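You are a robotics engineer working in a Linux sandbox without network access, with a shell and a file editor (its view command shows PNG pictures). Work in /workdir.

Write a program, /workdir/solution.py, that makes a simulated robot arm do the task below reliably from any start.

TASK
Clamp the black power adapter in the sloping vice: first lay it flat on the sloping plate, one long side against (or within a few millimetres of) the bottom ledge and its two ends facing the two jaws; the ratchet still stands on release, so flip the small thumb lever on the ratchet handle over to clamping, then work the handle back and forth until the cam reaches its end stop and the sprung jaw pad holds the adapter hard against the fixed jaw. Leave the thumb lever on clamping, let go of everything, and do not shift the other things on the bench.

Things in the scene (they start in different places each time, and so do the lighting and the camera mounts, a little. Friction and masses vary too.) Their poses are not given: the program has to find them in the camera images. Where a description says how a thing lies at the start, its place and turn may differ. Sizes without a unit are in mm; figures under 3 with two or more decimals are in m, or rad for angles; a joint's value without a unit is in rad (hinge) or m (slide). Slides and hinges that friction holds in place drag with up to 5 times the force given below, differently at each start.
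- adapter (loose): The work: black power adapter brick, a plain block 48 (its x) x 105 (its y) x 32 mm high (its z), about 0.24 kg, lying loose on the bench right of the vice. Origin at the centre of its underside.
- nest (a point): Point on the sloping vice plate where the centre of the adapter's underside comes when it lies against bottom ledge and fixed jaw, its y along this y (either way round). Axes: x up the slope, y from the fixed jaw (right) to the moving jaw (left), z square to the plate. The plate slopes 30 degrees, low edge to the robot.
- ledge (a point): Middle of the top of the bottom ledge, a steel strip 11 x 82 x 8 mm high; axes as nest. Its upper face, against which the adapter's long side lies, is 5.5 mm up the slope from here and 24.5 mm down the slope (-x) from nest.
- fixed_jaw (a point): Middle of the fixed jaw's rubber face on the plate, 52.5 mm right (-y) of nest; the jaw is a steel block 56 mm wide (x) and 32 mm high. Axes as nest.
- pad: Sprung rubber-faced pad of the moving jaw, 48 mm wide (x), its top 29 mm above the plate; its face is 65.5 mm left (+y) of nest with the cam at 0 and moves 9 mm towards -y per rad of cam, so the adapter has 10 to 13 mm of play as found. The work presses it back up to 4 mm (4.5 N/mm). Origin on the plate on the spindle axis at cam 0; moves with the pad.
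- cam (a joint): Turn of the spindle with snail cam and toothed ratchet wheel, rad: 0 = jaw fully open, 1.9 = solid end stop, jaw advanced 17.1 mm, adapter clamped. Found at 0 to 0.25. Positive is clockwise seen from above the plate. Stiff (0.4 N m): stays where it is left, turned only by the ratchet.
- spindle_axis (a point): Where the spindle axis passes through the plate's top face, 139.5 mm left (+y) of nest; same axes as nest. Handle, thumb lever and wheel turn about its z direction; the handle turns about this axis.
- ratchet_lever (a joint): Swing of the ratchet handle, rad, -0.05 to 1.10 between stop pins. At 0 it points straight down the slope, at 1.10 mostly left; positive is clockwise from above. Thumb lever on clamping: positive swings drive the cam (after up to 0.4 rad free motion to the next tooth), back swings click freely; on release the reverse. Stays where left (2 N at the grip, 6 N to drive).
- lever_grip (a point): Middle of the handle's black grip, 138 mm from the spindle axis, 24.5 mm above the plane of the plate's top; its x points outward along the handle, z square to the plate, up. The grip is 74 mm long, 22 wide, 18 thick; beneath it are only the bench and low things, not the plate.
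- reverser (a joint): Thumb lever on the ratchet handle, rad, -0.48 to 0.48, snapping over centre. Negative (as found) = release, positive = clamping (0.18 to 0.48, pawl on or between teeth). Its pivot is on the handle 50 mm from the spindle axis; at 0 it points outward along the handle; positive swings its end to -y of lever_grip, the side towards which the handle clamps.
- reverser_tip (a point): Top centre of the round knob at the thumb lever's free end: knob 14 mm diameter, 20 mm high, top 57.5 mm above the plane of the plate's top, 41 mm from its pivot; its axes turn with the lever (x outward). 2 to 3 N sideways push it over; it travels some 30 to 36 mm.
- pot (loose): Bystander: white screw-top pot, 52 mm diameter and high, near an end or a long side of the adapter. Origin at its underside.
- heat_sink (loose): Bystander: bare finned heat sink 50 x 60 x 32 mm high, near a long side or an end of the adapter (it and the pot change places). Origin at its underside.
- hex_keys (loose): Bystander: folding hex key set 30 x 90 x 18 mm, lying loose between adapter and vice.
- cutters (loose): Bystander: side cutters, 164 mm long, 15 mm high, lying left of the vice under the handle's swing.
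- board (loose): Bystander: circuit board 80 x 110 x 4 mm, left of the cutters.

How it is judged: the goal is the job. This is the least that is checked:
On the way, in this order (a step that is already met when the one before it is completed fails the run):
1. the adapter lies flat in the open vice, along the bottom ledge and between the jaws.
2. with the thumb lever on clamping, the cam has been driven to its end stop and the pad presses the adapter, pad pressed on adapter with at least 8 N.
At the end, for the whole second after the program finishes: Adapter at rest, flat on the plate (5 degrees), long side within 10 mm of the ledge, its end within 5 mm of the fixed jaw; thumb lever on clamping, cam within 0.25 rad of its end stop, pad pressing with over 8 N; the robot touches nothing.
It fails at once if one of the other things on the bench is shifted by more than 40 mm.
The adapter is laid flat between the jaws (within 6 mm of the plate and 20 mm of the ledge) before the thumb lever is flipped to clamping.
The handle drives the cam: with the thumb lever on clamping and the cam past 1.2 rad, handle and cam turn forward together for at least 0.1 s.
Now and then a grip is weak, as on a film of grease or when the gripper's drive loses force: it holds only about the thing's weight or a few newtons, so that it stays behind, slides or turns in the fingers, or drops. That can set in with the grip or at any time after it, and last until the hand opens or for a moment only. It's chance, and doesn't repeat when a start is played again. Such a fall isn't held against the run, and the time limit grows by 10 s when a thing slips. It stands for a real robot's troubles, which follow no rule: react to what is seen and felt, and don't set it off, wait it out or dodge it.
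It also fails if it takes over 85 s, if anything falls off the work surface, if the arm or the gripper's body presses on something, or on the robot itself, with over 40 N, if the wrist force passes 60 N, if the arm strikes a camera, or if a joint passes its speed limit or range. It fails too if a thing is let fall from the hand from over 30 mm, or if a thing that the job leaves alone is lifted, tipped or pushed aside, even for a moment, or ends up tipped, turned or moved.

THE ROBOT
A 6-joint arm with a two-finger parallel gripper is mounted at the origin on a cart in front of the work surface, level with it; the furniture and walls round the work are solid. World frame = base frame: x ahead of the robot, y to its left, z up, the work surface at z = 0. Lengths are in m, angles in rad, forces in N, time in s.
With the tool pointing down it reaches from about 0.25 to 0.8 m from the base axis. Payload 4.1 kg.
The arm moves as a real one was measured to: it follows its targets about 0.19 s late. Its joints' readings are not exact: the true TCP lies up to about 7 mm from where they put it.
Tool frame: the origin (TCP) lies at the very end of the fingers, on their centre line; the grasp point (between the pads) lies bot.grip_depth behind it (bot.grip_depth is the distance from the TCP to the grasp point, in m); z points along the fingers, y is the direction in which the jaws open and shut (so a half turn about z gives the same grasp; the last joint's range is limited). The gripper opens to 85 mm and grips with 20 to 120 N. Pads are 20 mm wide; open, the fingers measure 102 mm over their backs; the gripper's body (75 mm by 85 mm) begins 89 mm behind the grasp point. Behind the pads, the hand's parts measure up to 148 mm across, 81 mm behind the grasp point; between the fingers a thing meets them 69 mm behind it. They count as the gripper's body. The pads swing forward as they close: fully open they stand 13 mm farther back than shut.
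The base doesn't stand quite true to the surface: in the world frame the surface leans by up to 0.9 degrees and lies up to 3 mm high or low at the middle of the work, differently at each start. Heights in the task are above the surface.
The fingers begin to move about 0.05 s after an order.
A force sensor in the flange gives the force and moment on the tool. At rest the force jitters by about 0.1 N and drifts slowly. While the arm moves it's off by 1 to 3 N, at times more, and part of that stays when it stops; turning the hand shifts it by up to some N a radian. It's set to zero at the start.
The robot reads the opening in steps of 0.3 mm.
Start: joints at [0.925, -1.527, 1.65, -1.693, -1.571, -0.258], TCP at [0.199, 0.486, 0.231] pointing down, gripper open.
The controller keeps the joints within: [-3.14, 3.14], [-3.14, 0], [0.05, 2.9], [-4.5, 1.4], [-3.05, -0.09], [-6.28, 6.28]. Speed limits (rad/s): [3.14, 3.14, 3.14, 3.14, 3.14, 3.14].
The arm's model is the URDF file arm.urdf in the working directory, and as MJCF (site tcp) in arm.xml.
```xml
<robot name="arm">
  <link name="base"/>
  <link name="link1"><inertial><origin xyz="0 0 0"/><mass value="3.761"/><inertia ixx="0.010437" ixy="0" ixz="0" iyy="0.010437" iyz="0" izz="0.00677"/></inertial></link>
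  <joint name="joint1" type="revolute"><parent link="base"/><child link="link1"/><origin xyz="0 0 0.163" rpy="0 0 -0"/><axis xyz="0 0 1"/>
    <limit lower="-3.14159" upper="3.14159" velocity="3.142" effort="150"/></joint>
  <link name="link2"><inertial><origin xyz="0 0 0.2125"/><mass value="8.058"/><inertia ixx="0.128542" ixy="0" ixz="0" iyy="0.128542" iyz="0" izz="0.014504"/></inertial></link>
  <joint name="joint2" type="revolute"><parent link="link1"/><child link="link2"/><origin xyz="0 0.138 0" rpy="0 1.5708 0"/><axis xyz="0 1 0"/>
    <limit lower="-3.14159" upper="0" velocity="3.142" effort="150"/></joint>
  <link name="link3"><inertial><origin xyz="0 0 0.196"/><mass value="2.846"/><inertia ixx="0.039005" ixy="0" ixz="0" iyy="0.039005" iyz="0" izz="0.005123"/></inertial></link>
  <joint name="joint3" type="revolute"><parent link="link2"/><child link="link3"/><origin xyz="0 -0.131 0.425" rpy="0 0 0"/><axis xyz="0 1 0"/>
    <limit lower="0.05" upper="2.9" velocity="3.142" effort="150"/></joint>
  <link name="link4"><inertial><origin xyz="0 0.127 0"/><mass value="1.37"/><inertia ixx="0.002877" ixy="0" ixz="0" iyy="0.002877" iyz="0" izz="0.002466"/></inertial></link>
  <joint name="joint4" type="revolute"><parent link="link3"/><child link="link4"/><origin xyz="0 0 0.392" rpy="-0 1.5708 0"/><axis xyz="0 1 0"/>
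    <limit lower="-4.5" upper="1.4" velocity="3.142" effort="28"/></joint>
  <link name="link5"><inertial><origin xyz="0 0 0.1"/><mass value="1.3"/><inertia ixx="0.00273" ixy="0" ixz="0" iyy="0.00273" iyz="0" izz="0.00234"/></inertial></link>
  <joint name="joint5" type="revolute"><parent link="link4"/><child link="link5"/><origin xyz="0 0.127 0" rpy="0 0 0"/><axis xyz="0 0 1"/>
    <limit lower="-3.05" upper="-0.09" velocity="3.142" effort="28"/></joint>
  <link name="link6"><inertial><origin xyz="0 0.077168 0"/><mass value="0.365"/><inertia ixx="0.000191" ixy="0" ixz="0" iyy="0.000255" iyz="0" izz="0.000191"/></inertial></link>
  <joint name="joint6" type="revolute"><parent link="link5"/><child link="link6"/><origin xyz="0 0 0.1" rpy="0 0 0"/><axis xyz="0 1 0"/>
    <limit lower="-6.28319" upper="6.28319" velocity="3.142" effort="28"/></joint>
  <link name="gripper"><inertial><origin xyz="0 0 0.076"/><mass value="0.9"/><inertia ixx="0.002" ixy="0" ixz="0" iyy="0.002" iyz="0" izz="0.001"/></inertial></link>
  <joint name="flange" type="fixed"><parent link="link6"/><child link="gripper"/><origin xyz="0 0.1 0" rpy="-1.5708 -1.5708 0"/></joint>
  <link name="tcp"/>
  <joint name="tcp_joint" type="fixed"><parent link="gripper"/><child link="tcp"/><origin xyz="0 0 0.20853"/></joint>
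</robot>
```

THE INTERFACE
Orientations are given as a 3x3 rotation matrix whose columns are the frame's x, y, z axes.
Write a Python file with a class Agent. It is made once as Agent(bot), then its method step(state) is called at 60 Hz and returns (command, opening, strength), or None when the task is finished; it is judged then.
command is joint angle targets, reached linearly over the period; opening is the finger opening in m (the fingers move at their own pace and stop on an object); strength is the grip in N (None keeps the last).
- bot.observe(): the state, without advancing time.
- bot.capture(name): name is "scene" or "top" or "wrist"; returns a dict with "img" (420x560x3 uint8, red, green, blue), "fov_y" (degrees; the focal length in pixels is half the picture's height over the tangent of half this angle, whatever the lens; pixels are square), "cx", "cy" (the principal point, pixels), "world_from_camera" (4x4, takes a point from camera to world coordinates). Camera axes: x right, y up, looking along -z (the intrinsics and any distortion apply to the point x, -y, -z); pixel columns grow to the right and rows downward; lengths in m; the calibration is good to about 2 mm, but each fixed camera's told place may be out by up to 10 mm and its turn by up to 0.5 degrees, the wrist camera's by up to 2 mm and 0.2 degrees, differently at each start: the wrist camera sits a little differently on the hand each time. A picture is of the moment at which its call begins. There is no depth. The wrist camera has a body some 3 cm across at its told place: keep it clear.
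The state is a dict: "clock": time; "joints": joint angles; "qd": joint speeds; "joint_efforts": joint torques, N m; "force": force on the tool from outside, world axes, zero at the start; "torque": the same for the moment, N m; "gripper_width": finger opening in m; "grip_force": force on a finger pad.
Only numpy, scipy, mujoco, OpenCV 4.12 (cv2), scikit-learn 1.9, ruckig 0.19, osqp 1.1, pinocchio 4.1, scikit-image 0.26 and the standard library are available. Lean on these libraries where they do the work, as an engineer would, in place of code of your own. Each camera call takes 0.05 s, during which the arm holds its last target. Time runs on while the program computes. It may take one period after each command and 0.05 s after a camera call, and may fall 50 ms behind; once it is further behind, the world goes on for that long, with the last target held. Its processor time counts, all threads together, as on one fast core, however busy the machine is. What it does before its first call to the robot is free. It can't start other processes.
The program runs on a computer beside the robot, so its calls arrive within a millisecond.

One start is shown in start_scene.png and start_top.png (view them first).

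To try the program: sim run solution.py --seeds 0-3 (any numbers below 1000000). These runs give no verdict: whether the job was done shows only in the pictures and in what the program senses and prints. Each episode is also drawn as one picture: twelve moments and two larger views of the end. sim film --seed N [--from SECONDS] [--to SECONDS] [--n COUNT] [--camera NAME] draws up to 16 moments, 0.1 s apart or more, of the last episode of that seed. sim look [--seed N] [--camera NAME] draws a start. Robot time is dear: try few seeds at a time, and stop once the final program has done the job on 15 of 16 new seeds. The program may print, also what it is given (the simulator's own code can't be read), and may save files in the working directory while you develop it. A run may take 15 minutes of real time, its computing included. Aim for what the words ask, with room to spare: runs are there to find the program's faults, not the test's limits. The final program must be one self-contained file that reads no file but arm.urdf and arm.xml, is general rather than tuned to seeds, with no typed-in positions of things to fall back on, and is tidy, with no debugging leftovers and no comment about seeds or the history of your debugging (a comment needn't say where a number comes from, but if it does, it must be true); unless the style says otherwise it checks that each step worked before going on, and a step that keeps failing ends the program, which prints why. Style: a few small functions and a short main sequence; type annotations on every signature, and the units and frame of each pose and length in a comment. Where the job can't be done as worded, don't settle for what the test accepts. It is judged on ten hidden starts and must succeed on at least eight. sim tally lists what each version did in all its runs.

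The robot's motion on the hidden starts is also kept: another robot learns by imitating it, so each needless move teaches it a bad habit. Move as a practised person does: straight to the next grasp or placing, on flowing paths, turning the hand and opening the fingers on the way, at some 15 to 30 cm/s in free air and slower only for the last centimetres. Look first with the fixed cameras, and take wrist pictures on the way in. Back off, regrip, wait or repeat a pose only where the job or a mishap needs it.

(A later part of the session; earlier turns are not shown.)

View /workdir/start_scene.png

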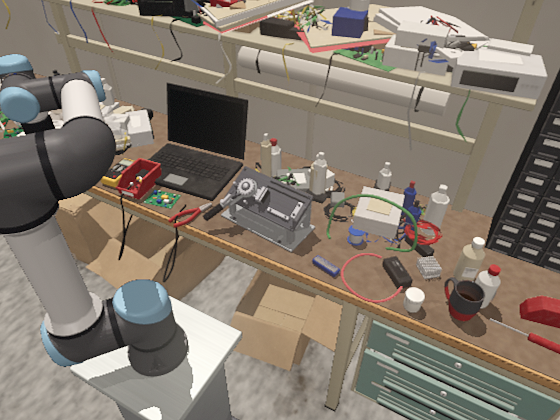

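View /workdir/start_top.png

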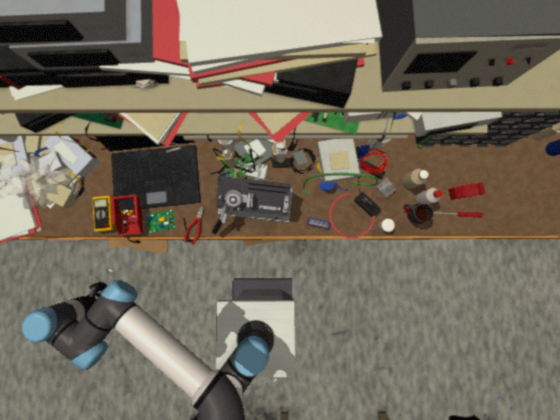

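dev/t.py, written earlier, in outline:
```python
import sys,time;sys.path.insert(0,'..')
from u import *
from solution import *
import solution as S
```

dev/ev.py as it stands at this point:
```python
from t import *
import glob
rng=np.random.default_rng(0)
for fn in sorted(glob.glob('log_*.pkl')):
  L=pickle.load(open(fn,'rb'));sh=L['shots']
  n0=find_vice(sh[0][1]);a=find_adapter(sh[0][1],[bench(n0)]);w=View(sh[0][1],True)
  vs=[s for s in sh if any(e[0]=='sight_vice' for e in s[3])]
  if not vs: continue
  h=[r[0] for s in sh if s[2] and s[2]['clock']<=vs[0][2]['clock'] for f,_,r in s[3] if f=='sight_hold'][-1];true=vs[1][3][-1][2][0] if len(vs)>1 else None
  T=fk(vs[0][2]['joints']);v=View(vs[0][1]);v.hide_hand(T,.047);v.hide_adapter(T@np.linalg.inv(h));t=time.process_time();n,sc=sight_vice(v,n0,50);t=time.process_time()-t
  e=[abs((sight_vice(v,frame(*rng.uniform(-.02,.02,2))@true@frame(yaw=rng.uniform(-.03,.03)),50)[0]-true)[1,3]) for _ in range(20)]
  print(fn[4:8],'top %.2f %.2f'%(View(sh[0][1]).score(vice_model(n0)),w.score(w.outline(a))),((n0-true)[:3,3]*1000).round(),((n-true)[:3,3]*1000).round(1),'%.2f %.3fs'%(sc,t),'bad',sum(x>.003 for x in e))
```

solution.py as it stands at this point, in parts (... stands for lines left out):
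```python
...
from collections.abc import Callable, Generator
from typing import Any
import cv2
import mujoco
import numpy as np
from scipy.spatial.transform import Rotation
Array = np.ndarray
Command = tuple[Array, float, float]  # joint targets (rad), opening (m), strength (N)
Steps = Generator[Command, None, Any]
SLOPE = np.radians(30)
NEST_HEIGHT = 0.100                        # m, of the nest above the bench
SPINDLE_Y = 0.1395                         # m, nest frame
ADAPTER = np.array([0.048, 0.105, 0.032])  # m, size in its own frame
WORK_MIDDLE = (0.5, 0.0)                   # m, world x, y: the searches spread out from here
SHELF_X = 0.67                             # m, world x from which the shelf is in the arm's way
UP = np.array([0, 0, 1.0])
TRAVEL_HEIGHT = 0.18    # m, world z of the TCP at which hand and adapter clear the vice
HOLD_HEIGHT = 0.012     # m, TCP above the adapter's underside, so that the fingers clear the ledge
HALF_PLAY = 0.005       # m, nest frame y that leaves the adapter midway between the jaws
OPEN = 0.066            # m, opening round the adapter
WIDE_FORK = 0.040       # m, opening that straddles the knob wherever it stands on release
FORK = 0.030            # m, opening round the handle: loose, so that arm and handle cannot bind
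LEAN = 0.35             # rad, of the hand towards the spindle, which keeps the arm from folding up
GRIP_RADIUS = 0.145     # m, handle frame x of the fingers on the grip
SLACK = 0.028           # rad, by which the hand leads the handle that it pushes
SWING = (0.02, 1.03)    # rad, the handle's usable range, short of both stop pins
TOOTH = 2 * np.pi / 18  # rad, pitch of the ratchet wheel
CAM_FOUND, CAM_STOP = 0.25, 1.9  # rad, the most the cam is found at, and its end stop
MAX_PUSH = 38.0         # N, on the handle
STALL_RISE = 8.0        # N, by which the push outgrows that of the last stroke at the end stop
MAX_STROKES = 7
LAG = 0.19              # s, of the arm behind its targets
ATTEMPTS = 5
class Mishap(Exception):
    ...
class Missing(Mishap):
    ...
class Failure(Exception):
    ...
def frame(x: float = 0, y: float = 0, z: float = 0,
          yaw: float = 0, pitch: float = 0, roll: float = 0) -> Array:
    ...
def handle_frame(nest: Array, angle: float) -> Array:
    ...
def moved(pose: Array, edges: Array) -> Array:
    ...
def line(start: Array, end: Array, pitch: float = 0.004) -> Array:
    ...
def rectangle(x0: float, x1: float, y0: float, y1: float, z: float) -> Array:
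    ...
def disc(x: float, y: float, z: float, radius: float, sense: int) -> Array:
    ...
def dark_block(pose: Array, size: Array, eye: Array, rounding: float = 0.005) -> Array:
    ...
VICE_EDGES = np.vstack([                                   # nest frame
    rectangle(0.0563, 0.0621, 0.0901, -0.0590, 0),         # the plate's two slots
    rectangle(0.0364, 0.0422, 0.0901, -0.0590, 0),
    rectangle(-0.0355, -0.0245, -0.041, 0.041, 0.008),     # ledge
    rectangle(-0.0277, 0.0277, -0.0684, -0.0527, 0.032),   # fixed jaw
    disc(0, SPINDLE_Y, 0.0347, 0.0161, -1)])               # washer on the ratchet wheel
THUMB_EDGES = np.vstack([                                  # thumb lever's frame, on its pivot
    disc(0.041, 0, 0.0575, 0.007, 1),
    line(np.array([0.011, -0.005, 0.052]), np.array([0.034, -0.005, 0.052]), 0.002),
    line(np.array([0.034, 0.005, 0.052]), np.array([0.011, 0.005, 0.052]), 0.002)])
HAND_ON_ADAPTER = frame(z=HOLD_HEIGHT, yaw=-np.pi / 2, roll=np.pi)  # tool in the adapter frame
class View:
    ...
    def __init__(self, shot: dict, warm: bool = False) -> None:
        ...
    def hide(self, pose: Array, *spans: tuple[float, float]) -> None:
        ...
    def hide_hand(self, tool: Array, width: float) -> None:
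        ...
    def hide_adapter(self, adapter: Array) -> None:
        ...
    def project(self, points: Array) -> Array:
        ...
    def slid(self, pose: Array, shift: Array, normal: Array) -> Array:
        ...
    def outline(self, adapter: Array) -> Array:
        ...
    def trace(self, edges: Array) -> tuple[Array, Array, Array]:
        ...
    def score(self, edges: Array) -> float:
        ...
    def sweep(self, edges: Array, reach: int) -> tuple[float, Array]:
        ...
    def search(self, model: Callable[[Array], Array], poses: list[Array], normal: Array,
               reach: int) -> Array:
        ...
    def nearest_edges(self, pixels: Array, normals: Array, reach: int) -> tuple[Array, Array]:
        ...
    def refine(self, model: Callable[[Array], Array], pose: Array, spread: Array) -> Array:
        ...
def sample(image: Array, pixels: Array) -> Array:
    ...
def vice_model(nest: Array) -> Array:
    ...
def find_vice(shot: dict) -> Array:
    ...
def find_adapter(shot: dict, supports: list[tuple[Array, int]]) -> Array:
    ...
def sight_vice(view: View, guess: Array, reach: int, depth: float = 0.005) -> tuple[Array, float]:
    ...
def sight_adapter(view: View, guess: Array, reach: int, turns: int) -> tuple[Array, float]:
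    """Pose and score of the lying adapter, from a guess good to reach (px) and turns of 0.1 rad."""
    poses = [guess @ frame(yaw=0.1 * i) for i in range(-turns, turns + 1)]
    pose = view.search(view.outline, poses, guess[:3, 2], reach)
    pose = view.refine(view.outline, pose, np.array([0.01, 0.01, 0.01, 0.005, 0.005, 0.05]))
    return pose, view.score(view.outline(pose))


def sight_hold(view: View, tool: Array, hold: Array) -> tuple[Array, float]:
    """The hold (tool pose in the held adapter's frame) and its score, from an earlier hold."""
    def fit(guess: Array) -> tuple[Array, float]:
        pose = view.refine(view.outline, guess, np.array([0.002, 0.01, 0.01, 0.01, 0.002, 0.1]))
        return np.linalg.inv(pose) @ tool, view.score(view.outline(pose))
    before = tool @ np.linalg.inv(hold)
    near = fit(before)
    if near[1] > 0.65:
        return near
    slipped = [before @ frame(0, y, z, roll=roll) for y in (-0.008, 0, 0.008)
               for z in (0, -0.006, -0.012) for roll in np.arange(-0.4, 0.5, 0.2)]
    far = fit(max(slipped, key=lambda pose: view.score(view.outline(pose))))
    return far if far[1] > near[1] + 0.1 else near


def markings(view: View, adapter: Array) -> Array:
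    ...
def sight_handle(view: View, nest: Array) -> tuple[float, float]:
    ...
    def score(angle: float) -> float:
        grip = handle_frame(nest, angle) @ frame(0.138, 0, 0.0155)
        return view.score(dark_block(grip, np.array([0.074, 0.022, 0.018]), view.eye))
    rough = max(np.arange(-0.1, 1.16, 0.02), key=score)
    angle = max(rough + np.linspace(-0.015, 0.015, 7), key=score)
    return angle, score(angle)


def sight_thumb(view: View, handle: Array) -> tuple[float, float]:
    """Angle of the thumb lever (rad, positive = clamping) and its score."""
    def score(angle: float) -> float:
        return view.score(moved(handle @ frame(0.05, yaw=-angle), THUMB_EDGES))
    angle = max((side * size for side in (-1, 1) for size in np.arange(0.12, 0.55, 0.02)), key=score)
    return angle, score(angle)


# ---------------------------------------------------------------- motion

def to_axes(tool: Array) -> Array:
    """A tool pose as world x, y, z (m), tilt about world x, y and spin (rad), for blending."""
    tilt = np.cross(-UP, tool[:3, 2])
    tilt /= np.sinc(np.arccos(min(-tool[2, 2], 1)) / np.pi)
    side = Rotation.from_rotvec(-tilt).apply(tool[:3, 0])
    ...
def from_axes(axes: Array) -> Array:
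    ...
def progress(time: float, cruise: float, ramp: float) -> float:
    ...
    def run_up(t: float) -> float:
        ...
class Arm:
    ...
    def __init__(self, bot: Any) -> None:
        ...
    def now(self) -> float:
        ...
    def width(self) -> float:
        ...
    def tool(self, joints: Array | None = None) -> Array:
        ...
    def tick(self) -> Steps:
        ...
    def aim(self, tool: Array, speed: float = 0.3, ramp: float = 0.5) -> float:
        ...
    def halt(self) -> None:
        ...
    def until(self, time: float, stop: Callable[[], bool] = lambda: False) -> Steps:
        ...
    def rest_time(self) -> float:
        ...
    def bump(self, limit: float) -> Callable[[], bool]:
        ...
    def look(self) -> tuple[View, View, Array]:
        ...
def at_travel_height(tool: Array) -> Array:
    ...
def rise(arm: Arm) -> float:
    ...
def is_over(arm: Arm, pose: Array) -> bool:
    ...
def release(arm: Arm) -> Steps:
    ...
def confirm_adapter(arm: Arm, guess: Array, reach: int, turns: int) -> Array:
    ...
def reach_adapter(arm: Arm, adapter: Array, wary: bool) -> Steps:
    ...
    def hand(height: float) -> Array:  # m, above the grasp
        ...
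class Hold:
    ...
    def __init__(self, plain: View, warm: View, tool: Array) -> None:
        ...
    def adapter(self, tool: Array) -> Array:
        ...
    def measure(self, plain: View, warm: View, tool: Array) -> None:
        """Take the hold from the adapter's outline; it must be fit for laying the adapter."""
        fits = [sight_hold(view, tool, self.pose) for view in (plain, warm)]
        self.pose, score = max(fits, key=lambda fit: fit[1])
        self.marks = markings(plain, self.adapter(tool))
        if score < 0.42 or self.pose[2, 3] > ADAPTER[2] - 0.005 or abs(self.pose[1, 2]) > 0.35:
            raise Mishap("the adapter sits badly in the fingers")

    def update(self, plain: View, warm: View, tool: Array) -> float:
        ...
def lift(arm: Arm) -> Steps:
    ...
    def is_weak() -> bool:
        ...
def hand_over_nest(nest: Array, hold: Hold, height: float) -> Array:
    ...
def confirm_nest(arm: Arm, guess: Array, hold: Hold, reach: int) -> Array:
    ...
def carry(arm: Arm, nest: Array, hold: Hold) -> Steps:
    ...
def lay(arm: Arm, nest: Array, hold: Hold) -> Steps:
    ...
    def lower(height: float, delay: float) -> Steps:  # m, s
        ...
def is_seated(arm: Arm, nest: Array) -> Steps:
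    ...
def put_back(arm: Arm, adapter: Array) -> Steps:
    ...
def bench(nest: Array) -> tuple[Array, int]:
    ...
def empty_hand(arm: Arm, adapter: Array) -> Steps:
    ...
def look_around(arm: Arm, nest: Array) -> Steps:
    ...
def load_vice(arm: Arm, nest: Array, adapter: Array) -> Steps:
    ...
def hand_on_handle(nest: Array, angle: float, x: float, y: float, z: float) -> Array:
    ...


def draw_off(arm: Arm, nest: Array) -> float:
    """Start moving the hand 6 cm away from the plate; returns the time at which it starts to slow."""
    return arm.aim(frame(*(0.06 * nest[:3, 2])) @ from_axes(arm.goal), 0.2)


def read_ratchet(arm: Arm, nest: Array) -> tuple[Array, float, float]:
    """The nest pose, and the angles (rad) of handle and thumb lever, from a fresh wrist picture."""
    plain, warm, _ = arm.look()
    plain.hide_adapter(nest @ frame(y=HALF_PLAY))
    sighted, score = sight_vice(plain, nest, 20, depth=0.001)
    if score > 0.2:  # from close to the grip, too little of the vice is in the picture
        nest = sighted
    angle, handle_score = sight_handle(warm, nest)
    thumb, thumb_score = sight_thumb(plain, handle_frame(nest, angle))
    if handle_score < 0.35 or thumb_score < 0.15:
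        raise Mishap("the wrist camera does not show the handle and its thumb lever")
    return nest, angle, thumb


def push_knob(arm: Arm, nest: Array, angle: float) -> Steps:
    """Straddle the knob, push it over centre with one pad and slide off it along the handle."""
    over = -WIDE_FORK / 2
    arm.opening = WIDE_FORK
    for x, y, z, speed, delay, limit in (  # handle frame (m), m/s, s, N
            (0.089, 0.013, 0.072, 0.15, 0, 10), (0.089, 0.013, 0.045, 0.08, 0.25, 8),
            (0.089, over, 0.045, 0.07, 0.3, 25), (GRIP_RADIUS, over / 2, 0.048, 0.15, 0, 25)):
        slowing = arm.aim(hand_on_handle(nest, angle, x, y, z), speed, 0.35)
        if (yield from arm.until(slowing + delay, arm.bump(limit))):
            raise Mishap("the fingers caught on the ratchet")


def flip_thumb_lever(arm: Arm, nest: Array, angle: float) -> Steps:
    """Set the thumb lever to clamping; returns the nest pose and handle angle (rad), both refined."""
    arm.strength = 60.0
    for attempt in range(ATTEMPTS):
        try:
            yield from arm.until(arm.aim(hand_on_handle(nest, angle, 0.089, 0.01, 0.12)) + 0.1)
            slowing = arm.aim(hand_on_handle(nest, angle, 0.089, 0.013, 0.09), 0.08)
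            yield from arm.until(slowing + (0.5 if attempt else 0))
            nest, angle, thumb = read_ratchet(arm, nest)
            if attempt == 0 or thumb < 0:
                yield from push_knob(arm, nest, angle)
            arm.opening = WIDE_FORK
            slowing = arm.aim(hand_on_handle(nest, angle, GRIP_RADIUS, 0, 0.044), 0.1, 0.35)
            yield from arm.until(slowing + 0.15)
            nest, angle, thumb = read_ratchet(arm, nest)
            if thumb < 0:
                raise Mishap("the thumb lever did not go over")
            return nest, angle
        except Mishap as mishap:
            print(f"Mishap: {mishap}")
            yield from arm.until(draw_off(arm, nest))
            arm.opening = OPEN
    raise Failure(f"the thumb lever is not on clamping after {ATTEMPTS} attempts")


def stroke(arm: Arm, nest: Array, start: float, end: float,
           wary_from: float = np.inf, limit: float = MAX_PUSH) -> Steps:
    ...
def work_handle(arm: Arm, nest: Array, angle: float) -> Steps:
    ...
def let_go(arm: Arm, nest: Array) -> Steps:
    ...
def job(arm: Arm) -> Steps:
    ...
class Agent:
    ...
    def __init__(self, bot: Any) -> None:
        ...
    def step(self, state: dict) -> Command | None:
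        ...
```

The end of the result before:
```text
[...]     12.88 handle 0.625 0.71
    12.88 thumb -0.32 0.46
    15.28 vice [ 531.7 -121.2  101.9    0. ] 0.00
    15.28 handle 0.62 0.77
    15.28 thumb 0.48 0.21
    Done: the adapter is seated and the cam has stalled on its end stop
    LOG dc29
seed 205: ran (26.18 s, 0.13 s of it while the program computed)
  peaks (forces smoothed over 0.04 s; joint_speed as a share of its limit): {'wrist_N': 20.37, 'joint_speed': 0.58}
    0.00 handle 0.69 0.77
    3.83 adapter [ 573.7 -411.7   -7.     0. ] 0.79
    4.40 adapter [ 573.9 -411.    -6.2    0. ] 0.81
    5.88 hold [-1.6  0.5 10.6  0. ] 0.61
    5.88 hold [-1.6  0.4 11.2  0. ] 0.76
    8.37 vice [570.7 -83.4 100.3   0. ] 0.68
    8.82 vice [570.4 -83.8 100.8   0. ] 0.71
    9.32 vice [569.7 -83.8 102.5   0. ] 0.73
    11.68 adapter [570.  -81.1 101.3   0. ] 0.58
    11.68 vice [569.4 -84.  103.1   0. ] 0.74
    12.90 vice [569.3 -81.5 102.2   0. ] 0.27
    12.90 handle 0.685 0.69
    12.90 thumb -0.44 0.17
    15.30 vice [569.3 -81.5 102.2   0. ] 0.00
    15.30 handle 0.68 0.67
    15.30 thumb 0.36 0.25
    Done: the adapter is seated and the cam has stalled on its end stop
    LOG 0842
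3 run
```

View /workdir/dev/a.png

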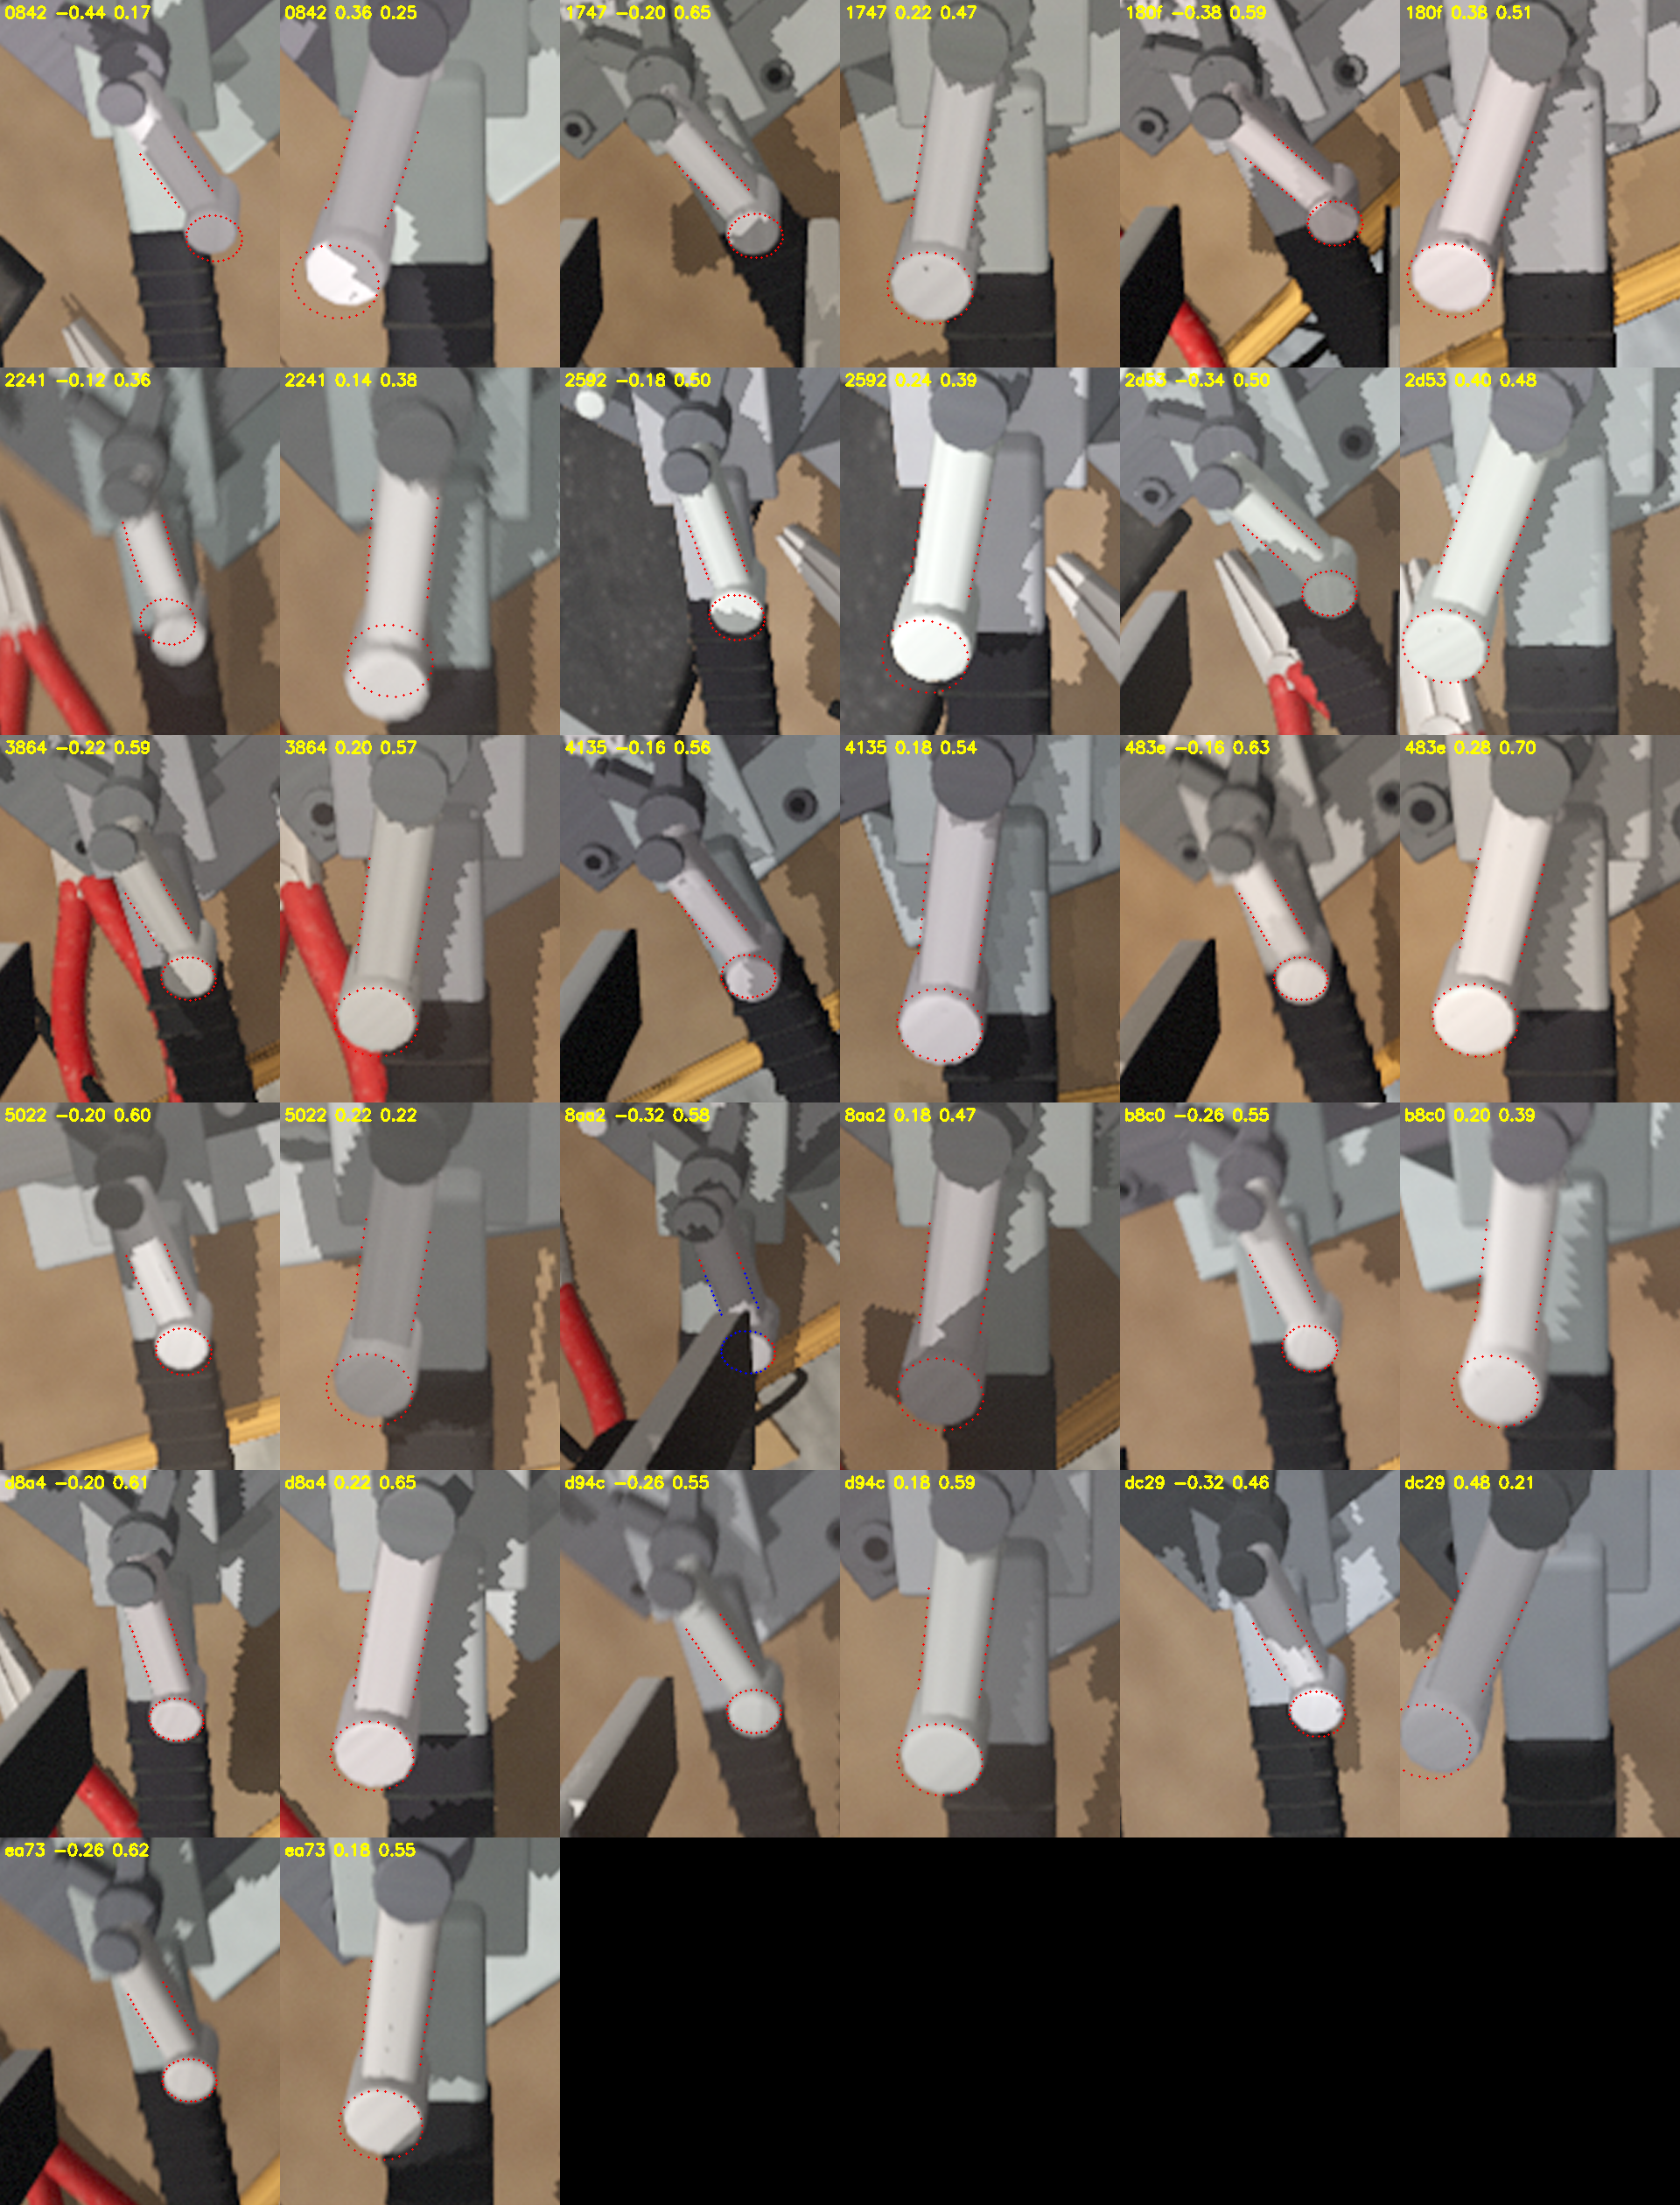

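```bash
cd /workdir/dev; cat > ev.py <<'E'
from t import *
import glob
D=[]
for fn in sorted(glob.glob('log_*.pkl')):
  L=pickle.load(open(fn,'rb'));k=0
  for n,c,st,ev in L['shots']:
    for f,a,r in ev:
      if f=='sight_thumb': D.append((fn[4:8],c,st,a[0],1 if k else -1));k+=1
def mk(c,st,w):
    i=c['img'].astype(np.float32);b=np.clip((1+w)*i[...,2]-w*i[...,0],0,None);v=View({**c,'img':np.dstack([b,b,b])});v.hide_hand(fk(st['joints']),st['gripper_width']);return v
for w in (0,.5,1,1.5):
  for reach in (0,3,5):
    o=[]
    for n,c,st,H,s in D:
      v=mk(c,st,w);f=lambda a:(lambda E:v.sweep(E,reach)[0] if reach else v.score(E))(moved(H@frame(.05,yaw=-a),THUMB_EDGES))
      A=np.arange(.18,.5,.04) if reach else np.arange(.12,.55,.02)
      o.append((max(map(f,s*A)),max(map(f,-s*A))))
    o=np.array(o);print(w,reach,'true',np.sort(o[:,0])[:4].round(2),'false',np.sort(o[:,1])[-3:].round(2),'margin',np.sort(o[:,0]-o[:,1])[:5].round(2))
E
python ev.py
```

```text
0 0 true [0.17 0.21 0.22 0.25] false [0.13 0.18 0.21] margin [0.07 0.17 0.18 0.21 0.31]
0 3 true [0.29 0.34 0.35 0.39] false [0.17 0.22 0.24] margin [0.17 0.26 0.29 0.29 0.34]
0 5 true [0.29 0.41 0.43 0.44] false [0.22 0.23 0.24] margin [0.17 0.29 0.34 0.35 0.35]
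0.5 0 true [0.18 0.25 0.27 0.29] false [0.14 0.2  0.21] margin [0.1  0.21 0.23 0.28 0.3 ]
0.5 3 true [0.31 0.39 0.41 0.41] false [0.18 0.25 0.26] margin [0.19 0.27 0.3  0.33 0.36]
0.5 5 true [0.33 0.46 0.47 0.49] false [0.26 0.26 0.35] margin [0.21 0.25 0.27 0.33 0.34]
1 0 true [0.19 0.28 0.31 0.32] false [0.15 0.2  0.21] margin [0.14 0.25 0.28 0.28 0.29]
1 3 true [0.32 0.4  0.42 0.45] false [0.23 0.27 0.27] margin [0.24 0.26 0.3  0.35 0.35]
1 5 true [0.36 0.47 0.48 0.48] false [0.24 0.28 0.45] margin [0.16 0.25 0.25 0.3  0.35]
1.5 0 true [0.19 0.31 0.33 0.35] false [0.16 0.22 0.23] margin [0.14 0.25 0.26 0.28 0.3 ]
1.5 3 true [0.33 0.4  0.45 0.46] false [0.19 0.28 0.34] margin [0.21 0.24 0.27 0.28 0.35]
1.5 5 true [0.38 0.47 0.48 0.5 ] false [0.22 0.3  0.53] margin [0.08 0.23 0.25 0.26 0.36]
```

```bash
cd /workdir; python - <<'E'
s=open('solution.py').read()
def rep(a,b):
    global s
    assert a in s,a
    s=s.replace(a,b)
def between(a,b,new):
    global s
    i=s.index(a);j=s.index(b,i);s=s[:i]+new+s[j:]
between("def sight_thumb","# ---------------------------------------------------------------- motion",'''def sight_thumb(view: View, handle: Array) -> int:
    """The side on which the thumb lever stands: 1 clamping, -1 release, 0 if it cannot be told."""
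    def score(side: int) -> float:
        return max(view.sweep(moved(handle @ frame(0.05, yaw=-side * angle), THUMB_EDGES), 3)[0]
                   for angle in np.arange(0.18, 0.5, 0.04))
    lead = score(1) - score(-1)
    return int(np.sign(lead)) if abs(lead) > 0.06 else 0


''')
rep('''tuple[Array, float, float]:
    """The nest pose, and the angles (rad) of handle and thumb lever, from a fresh wrist picture."""''','''tuple[Array, float, int]:
    """The nest pose, handle angle (rad) and thumb lever's side, from a fresh wrist picture."""''')
between("    angle, handle_score = sight_handle(warm","def push_knob",'''    angle, score = sight_handle(warm, nest)
    if score < 0.35:
        raise Mishap("the wrist camera does not show the handle")
    return nest, angle, sight_thumb(plain, handle_frame(nest, angle))


''')
rep('''            if thumb < 0:
                raise Mishap("the thumb lever did not go over")''','''            if thumb <= 0:
                raise Mishap("the thumb lever is not seen on clamping")''')
rep("if attempt == 0 or thumb < 0:","if thumb < 0 or attempt == 0:  # it is found on release")
open('solution.py','w').write(s)
E
cd dev; cat > ev.py <<'E'
from t import *
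import glob
for fn in sorted(glob.glob('log_*.pkl')):
  L=pickle.load(open(fn,'rb'));sh=L['shots'];c=sh[0][1]
  n0=find_vice(c);a=find_adapter(c,[bench(n0)]);o=[]
  for n,c2,st,ev in sh:
    for f,x,r in ev:
      if f=='sight_thumb':v=View(c2);v.hide_hand(fk(st['joints']),st['gripper_width']);o.append(sight_thumb(v,x[0]))
  m=[s for s in sh if any(e[0]=='sight_hold' for e in s[3])][0];v=View(m[1]);T=fk(m[2]['joints']);v.hide_hand(T,.047)
  print(fn[4:8],'%.2f'%View(c).score(vice_model(n0)),((n0-sh[0][3][0][2])[:2,3]*1000).round(),o,(np.linalg.norm(markings(v,T@np.linalg.inv(m[3][-1][2][0])),axis=1)>.6).sum())
E
python ev.py; cd ..; sim run solution.py --seeds 300-307 | sed 's/(forces.*limit)//' | grep -v -e printed | tee dev/o1.txt | grep -v drawn
```

```text
0842 0.38 [0. 0.] [-1, 1] 1662
1747 0.43 [0. 0.] [-1, 1] 1697
180f 0.43 [0. 0.] [-1, 1] 2002
2241 0.42 [0. 0.] [-1, 1] 1601
2592 0.44 [-0.  4.] [-1, 1] 1657
2d53 0.44 [0. 0.] [-1, 1] 1564
3864 0.42 [0. 0.] [-1, 1] 1583
4135 0.44 [0. 0.] [-1, 1] 1646
483e 0.45 [0. 0.] [-1, 1] 1518
5022 0.48 [0. 0.] [-1, 1] 1351
5f30 0.44 [0. 0.] [] 1601
8aa2 0.45 [0. 0.] [-1, 1] 1572
aafb 0.47 [0. 0.] [] 2084
b8c0 0.48 [0. 0.] [-1, 1] 1617
c5fa 0.39 [0. 0.] [] 1674
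d8a4 0.38 [0. 0.] [-1, 1] 1554
d94c 0.48 [0. 0.] [-1, 1] 1465
dc29 0.45 [0. 0.] [-1, 1] 1538
ea73 0.44 [0. 0.] [-1, 1] 1837
fd35 0.47 [0. 0.] [] 1506
seed 300: ran (26.21 s, 0.24 s of it while the program computed)
  peaks : {'wrist_N': 23.59, 'joint_speed': 0.44}
    Done: the adapter is seated and the cam has stalled on its end stop
seed 301: ran (25.65 s, 0.23 s of it while the program computed)
  peaks : {'wrist_N': 20.63, 'joint_speed': 0.51}
    Done: the adapter is seated and the cam has stalled on its end stop
seed 302: ran (25.92 s, 0.24 s of it while the program computed)
  peaks : {'wrist_N': 17.75, 'joint_speed': 0.44}
    Done: the adapter is seated and the cam has stalled on its end stop
seed 303: ran (31.84 s, 0.19 s of it while the program computed)
  peaks : {'wrist_N': 21.33, 'joint_speed': 0.44}
    Mishap: the grip has gone weak
    Done: the adapter is seated and the cam has stalled on its end stop
seed 304: ran (25.67 s, 0.23 s of it while the program computed)
  peaks : {'wrist_N': 21.9, 'joint_speed': 0.44}
    Done: the adapter is seated and the cam has stalled on its end stop
seed 305: ran (25.62 s, 0.29 s of it while the program computed)
  peaks : {'wrist_N': 27.09, 'joint_speed': 0.48}
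    Done: the adapter is seated and the cam has stalled on its end stop
seed 306: ran (25.55 s, 0.23 s of it while the program computed)
  peaks : {'wrist_N': 29.13, 'joint_speed': 0.45}
    Done: the adapter is seated and the cam has stalled on its end stop
seed 307: ran (26.34 s, 0.12 s of it while the program computed)
  peaks : {'wrist_N': 29.23, 'joint_speed': 0.44}
    Done: the adapter is seated and the cam has stalled on its end stop
8 run
```

```bash
cd /workdir; sim run solution.py --seeds 308-315 | sed 's/(forces.*limit)//' | grep -v -e printed | tee dev/o2.txt | grep -v drawn; python - <<'E'
import cv2,re,numpy as np
fs=[l.split()[-1] for n in('dev/o1.txt','dev/o2.txt') for l in open(n) if 'drawn' in l];ims=[]
for f in fs:
    i=cv2.imread(f);a=cv2.resize(i[675:975,130:430],(240,240));b=cv2.resize(i[835:955,785:1045],(520,240),interpolation=cv2.INTER_CUBIC);im=np.hstack([a,b]);cv2.putText(im,f[-7:-4],(5,20),0,.7,(0,255,255),2);ims.append(im)
cv2.imwrite('dev/a.png',np.vstack([np.hstack(ims[i:i+2]) for i in range(0,16,2)]))
E
sim tally solution.py | tail -15
```

View /workdir/dev/a.png

```text
seed 308: ran (26.16 s, 0.24 s of it while the program computed)
  peaks : {'wrist_N': 27.82, 'joint_speed': 0.44}
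    Done: the adapter is seated and the cam has stalled on its end stop
seed 309: ran (29.72 s, 0.29 s of it while the program computed)
  peaks : {'wrist_N': 23.33, 'joint_speed': 0.44}
    Mishap: the grip has gone weak
    Done: the adapter is seated and the cam has stalled on its end stop
seed 310: ran (25.01 s, 0.24 s of it while the program computed)
  peaks : {'wrist_N': 19.55, 'joint_speed': 0.43}
    Done: the adapter is seated and the cam has stalled on its end stop
seed 311: ran (26.07 s, 0.24 s of it while the program computed)
  peaks : {'wrist_N': 20.33, 'joint_speed': 0.45}
    Done: the adapter is seated and the cam has stalled on its end stop
seed 312: ran (25.98 s, 0.23 s of it while the program computed)
  peaks : {'wrist_N': 20.35, 'joint_speed': 0.43}
    Done: the adapter is seated and the cam has stalled on its end stop
seed 313: ran (30.15 s, 0.23 s of it while the program computed)
  peaks : {'wrist_N': 21.15, 'joint_speed': 0.5}
    Mishap: the grip has gone weak
    Done: the adapter is seated and the cam has stalled on its end stop
seed 314: ran (26.33 s, 0.28 s of it while the program computed)
  peaks : {'wrist_N': 24.7, 'joint_speed': 0.44}
    Done: the adapter is seated and the cam has stalled on its end stop
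seed 315: ran (26.16 s, 0.19 s of it while the program computed)
  peaks : {'wrist_N': 22.44, 'joint_speed': 0.56}
    Done: the adapter is seated and the cam has stalled on its end stop
8 run
versions 1-4: 11 runs
version 5, dev/logged.py: 4 runs, on seeds 0-3; peak wrist force 26 N, highest fall 0 mm, largest shift of a thing to be left alone 0 mm
version 6, dev/logged.py: 4 runs, on seeds 3-6; peak wrist force 62 N, highest fall 0 mm, largest shift of a thing to be left alone 0 mm
version 7, dev/logged.py: 4 runs, on seeds 4-7; peak wrist force 28 N, highest fall 574 mm, largest shift of a thing to be left alone 6 mm
version 8, dev/logged.py: 2 runs, on seeds 4,6; peak wrist force 7 N, highest fall 631 mm, largest shift of a thing to be left alone 0 mm
version 9, dev/logged.py: 2 runs, on seeds 4,6; peak wrist force 21 N, highest fall 571 mm, largest shift of a thing to be left alone 0 mm
version 10, dev/logged.py: 8 runs, on seeds 8-15; peak wrist force 60 N, highest fall 0 mm, largest shift of a thing to be left alone 0 mm
version 11, dev/logged.py: 3 runs, on seeds 11-12,15; peak wrist force 30 N, highest fall 0 mm, largest shift of a thing to be left alone 0 mm
version 12, solution.py: 8 runs, on seeds 100-107; peak wrist force 28 N, highest fall 0 mm, largest shift of a thing to be left alone 2 mm
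version 13, dev/logged.py: 1 runs, on seeds 105; peak wrist force 7 N, highest fall 0 mm, largest shift of a thing to be left alone 0 mm
version 14, solution.py: 9 runs, on seeds 105,200-207; peak wrist force 26 N, highest fall 0 mm, largest shift of a thing to be left alone 0 mm
version 15, dev/logged.py: 3 runs, on seeds 203-205; peak wrist force 25 N, highest fall 0 mm, largest shift of a thing to be left alone 0 mm
version 16, solution.py as it stands: 16 runs, on seeds 300-315; peak wrist force 29 N, highest fall 0 mm, largest shift of a thing to be left alone 0 mm
```

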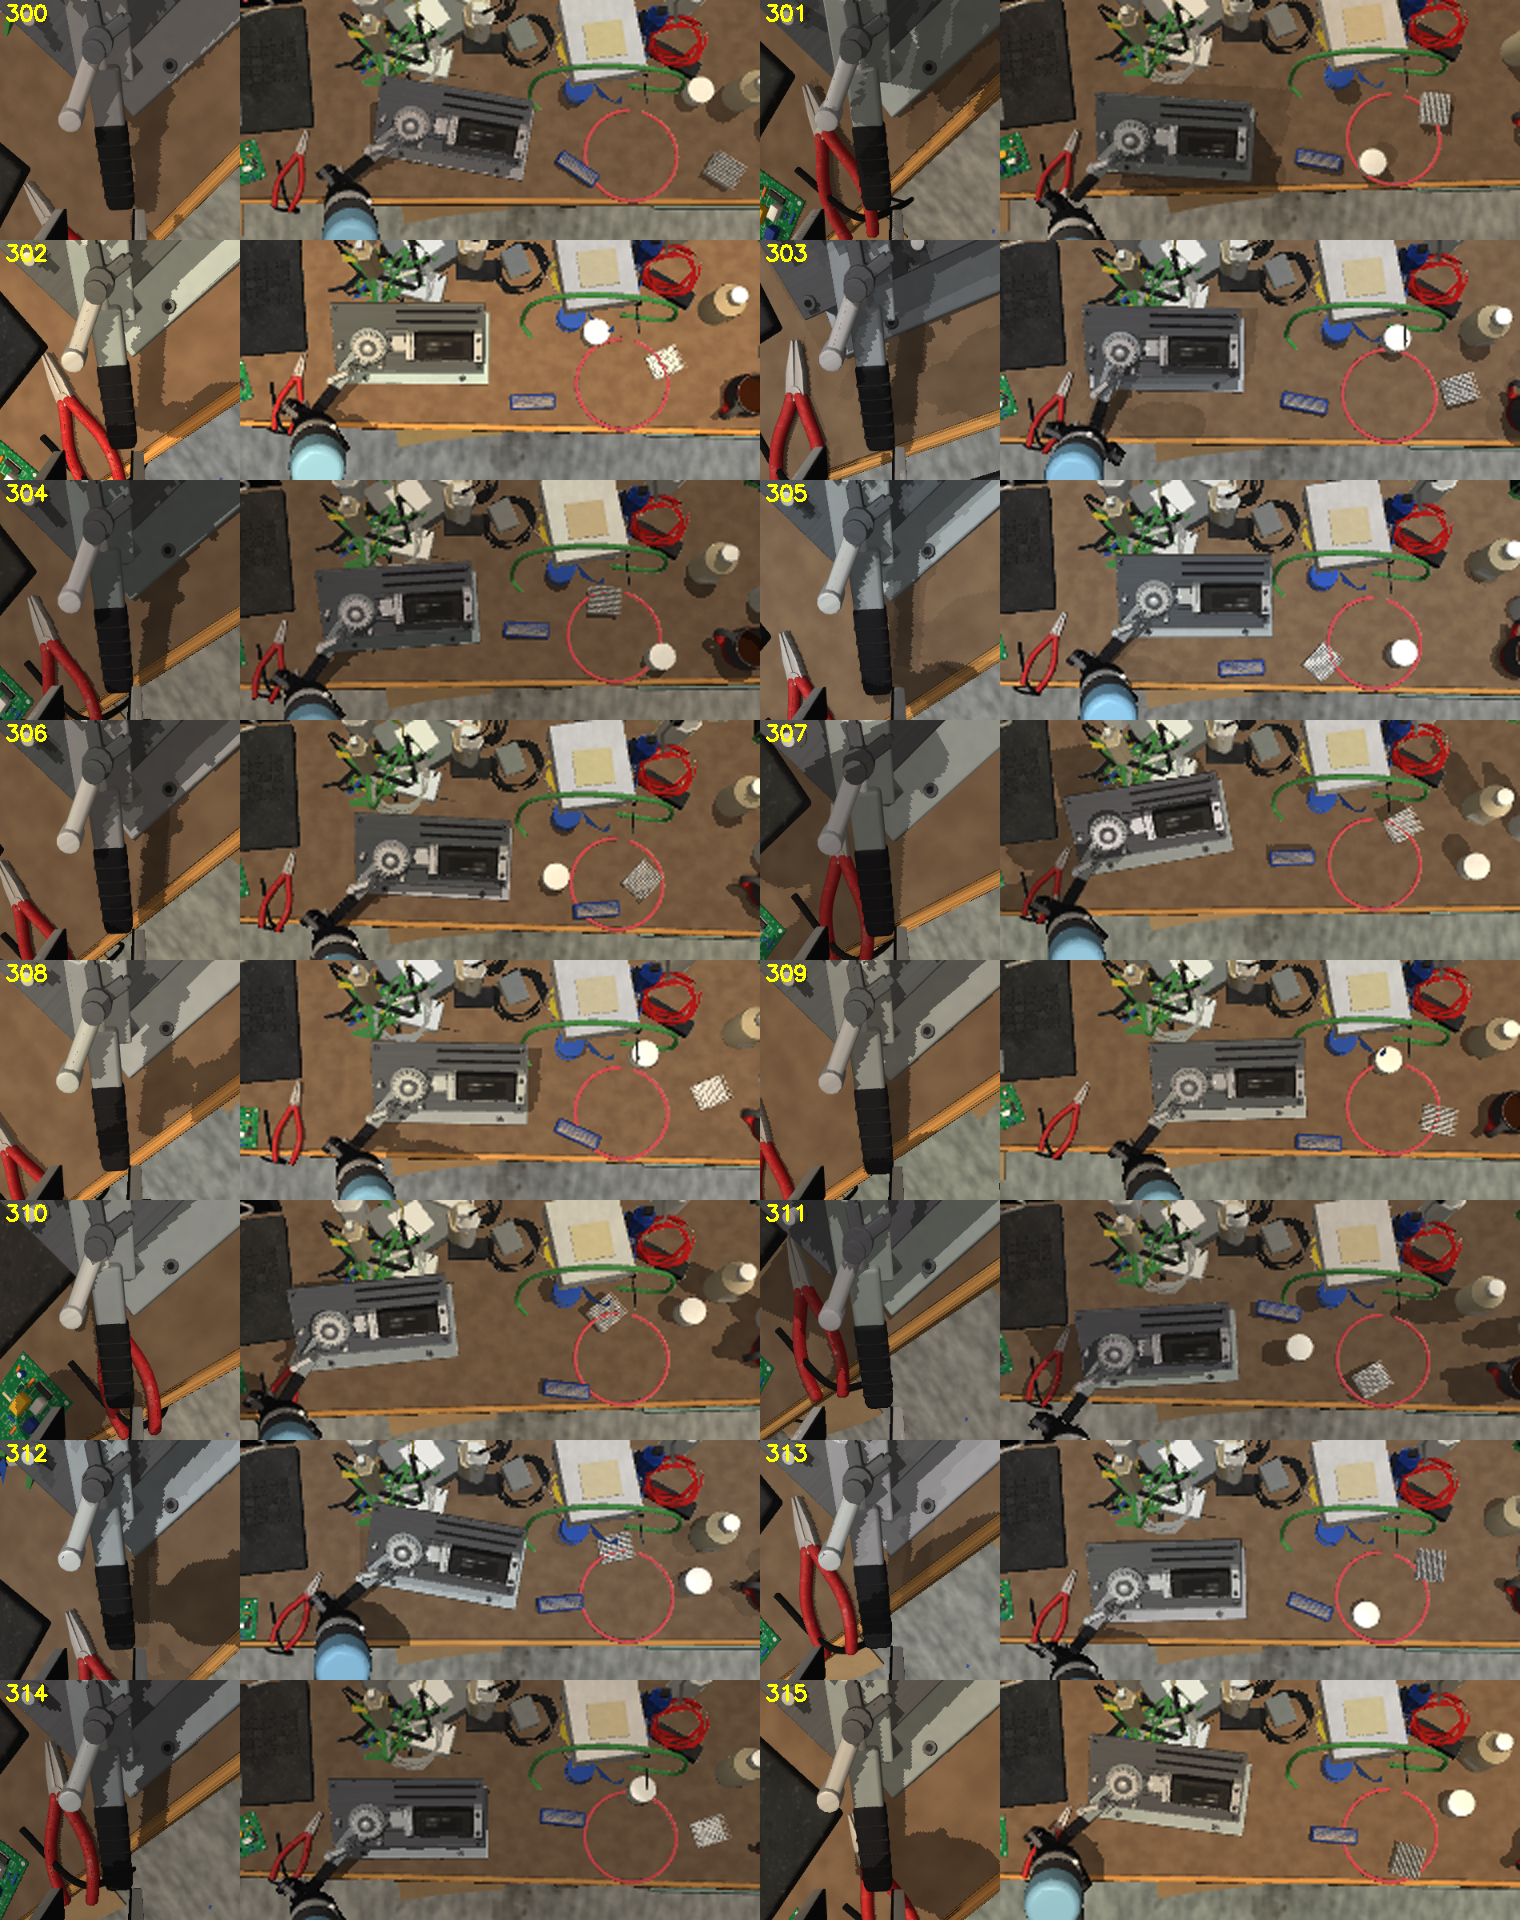

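```bash
cd /workdir; python - <<'E'
import ast,re
s=open('solution.py').read();t=ast.parse(s)
for n in ast.walk(t):
    if isinstance(n,ast.FunctionDef):
        if n.returns is None or any(a.annotation is None and a.arg!='self' for a in n.args.args):print('unannotated',n.name)
        if len(re.findall(r'\b'+n.name+r'\b',s))<2:print('unused',n.name)
for c in set(re.findall(r'\b[A-Z][A-Z_]{2,}\b',s)):
    if len(re.findall(r'\b'+c+r'\b',s))<2:print('unused',c)
print(len(s.splitlines()),re.findall(r'(?i)seed|debug|open\(|pickle',s))
E
sed -n 1,62p solution.py
```

```text
unused TM_CCORR
unused INTER_NEAREST
unused ZYX
unused INTER_LINEAR
844 []
"""Lay the power adapter in the sloping vice, flip the thumb lever and ratchet the jaw shut.

Lengths are in m, angles in rad, forces in N, times in s. A pose is a 4x4 matrix; it is in the
world frame unless a comment names another. The frames are
  nest:    x up the slope, y towards the moving jaw, z square to the plate;
  handle:  on the spindle axis in the plate's top, x outward along the handle, z as nest;
  adapter: centre of its underside, y along its length, z up;
  tool:    at the TCP, z along the fingers, y across the jaws, the wrist camera on the +x side.
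"""
from collections.abc import Callable, Generator
from typing import Any

import cv2
import mujoco
import numpy as np
from scipy.spatial.transform import Rotation

Array = np.ndarray
Command = tuple[Array, float, float]  # joint targets (rad), opening (m), strength (N)
Steps = Generator[Command, None, Any]

SLOPE = np.radians(30)
NEST_HEIGHT = 0.100                        # m, of the nest above the bench
SPINDLE_Y = 0.1395                         # m, nest frame
ADAPTER = np.array([0.048, 0.105, 0.032])  # m, size in its own frame
WORK_MIDDLE = (0.5, 0.0)                   # m, world x, y: the searches spread out from here
SHELF_X = 0.67                             # m, world x from which the shelf is in the arm's way
UP = np.array([0, 0, 1.0])

TRAVEL_HEIGHT = 0.18    # m, world z of the TCP at which hand and adapter clear the vice
HOLD_HEIGHT = 0.012     # m, TCP above the adapter's underside, so that the fingers clear the ledge
HALF_PLAY = 0.005       # m, nest frame y that leaves the adapter midway between the jaws
OPEN = 0.066            # m, opening round the adapter
WIDE_FORK = 0.040       # m, opening that straddles the knob wherever it stands on release
FORK = 0.030            # m, opening round the handle: loose, so that arm and handle cannot bind
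LEAN = 0.35             # rad, of the hand towards the spindle, which keeps the arm from folding up
GRIP_RADIUS = 0.145     # m, handle frame x of the fingers on the grip
SLACK = 0.028           # rad, by which the hand leads the handle that it pushes
SWING = (0.02, 1.03)    # rad, the handle's usable range, short of both stop pins
TOOTH = 2 * np.pi / 18  # rad, pitch of the ratchet wheel
CAM_FOUND, CAM_STOP = 0.25, 1.9  # rad, the most the cam is found at, and its end stop
MAX_PUSH = 38.0         # N, on the handle
STALL_RISE = 8.0        # N, by which the push outgrows that of the last stroke at the end stop
MAX_STROKES = 7
LAG = 0.19              # s, of the arm behind its targets
ATTEMPTS = 5


class Mishap(Exception):
    """A step went wrong in a way that another attempt may mend."""


class Missing(Mishap):
    """The adapter does not lie where it was expected."""


class Failure(Exception):
    """A step cannot be made to work; this ends the program."""


# ---------------------------------------------------------------- geometry
```

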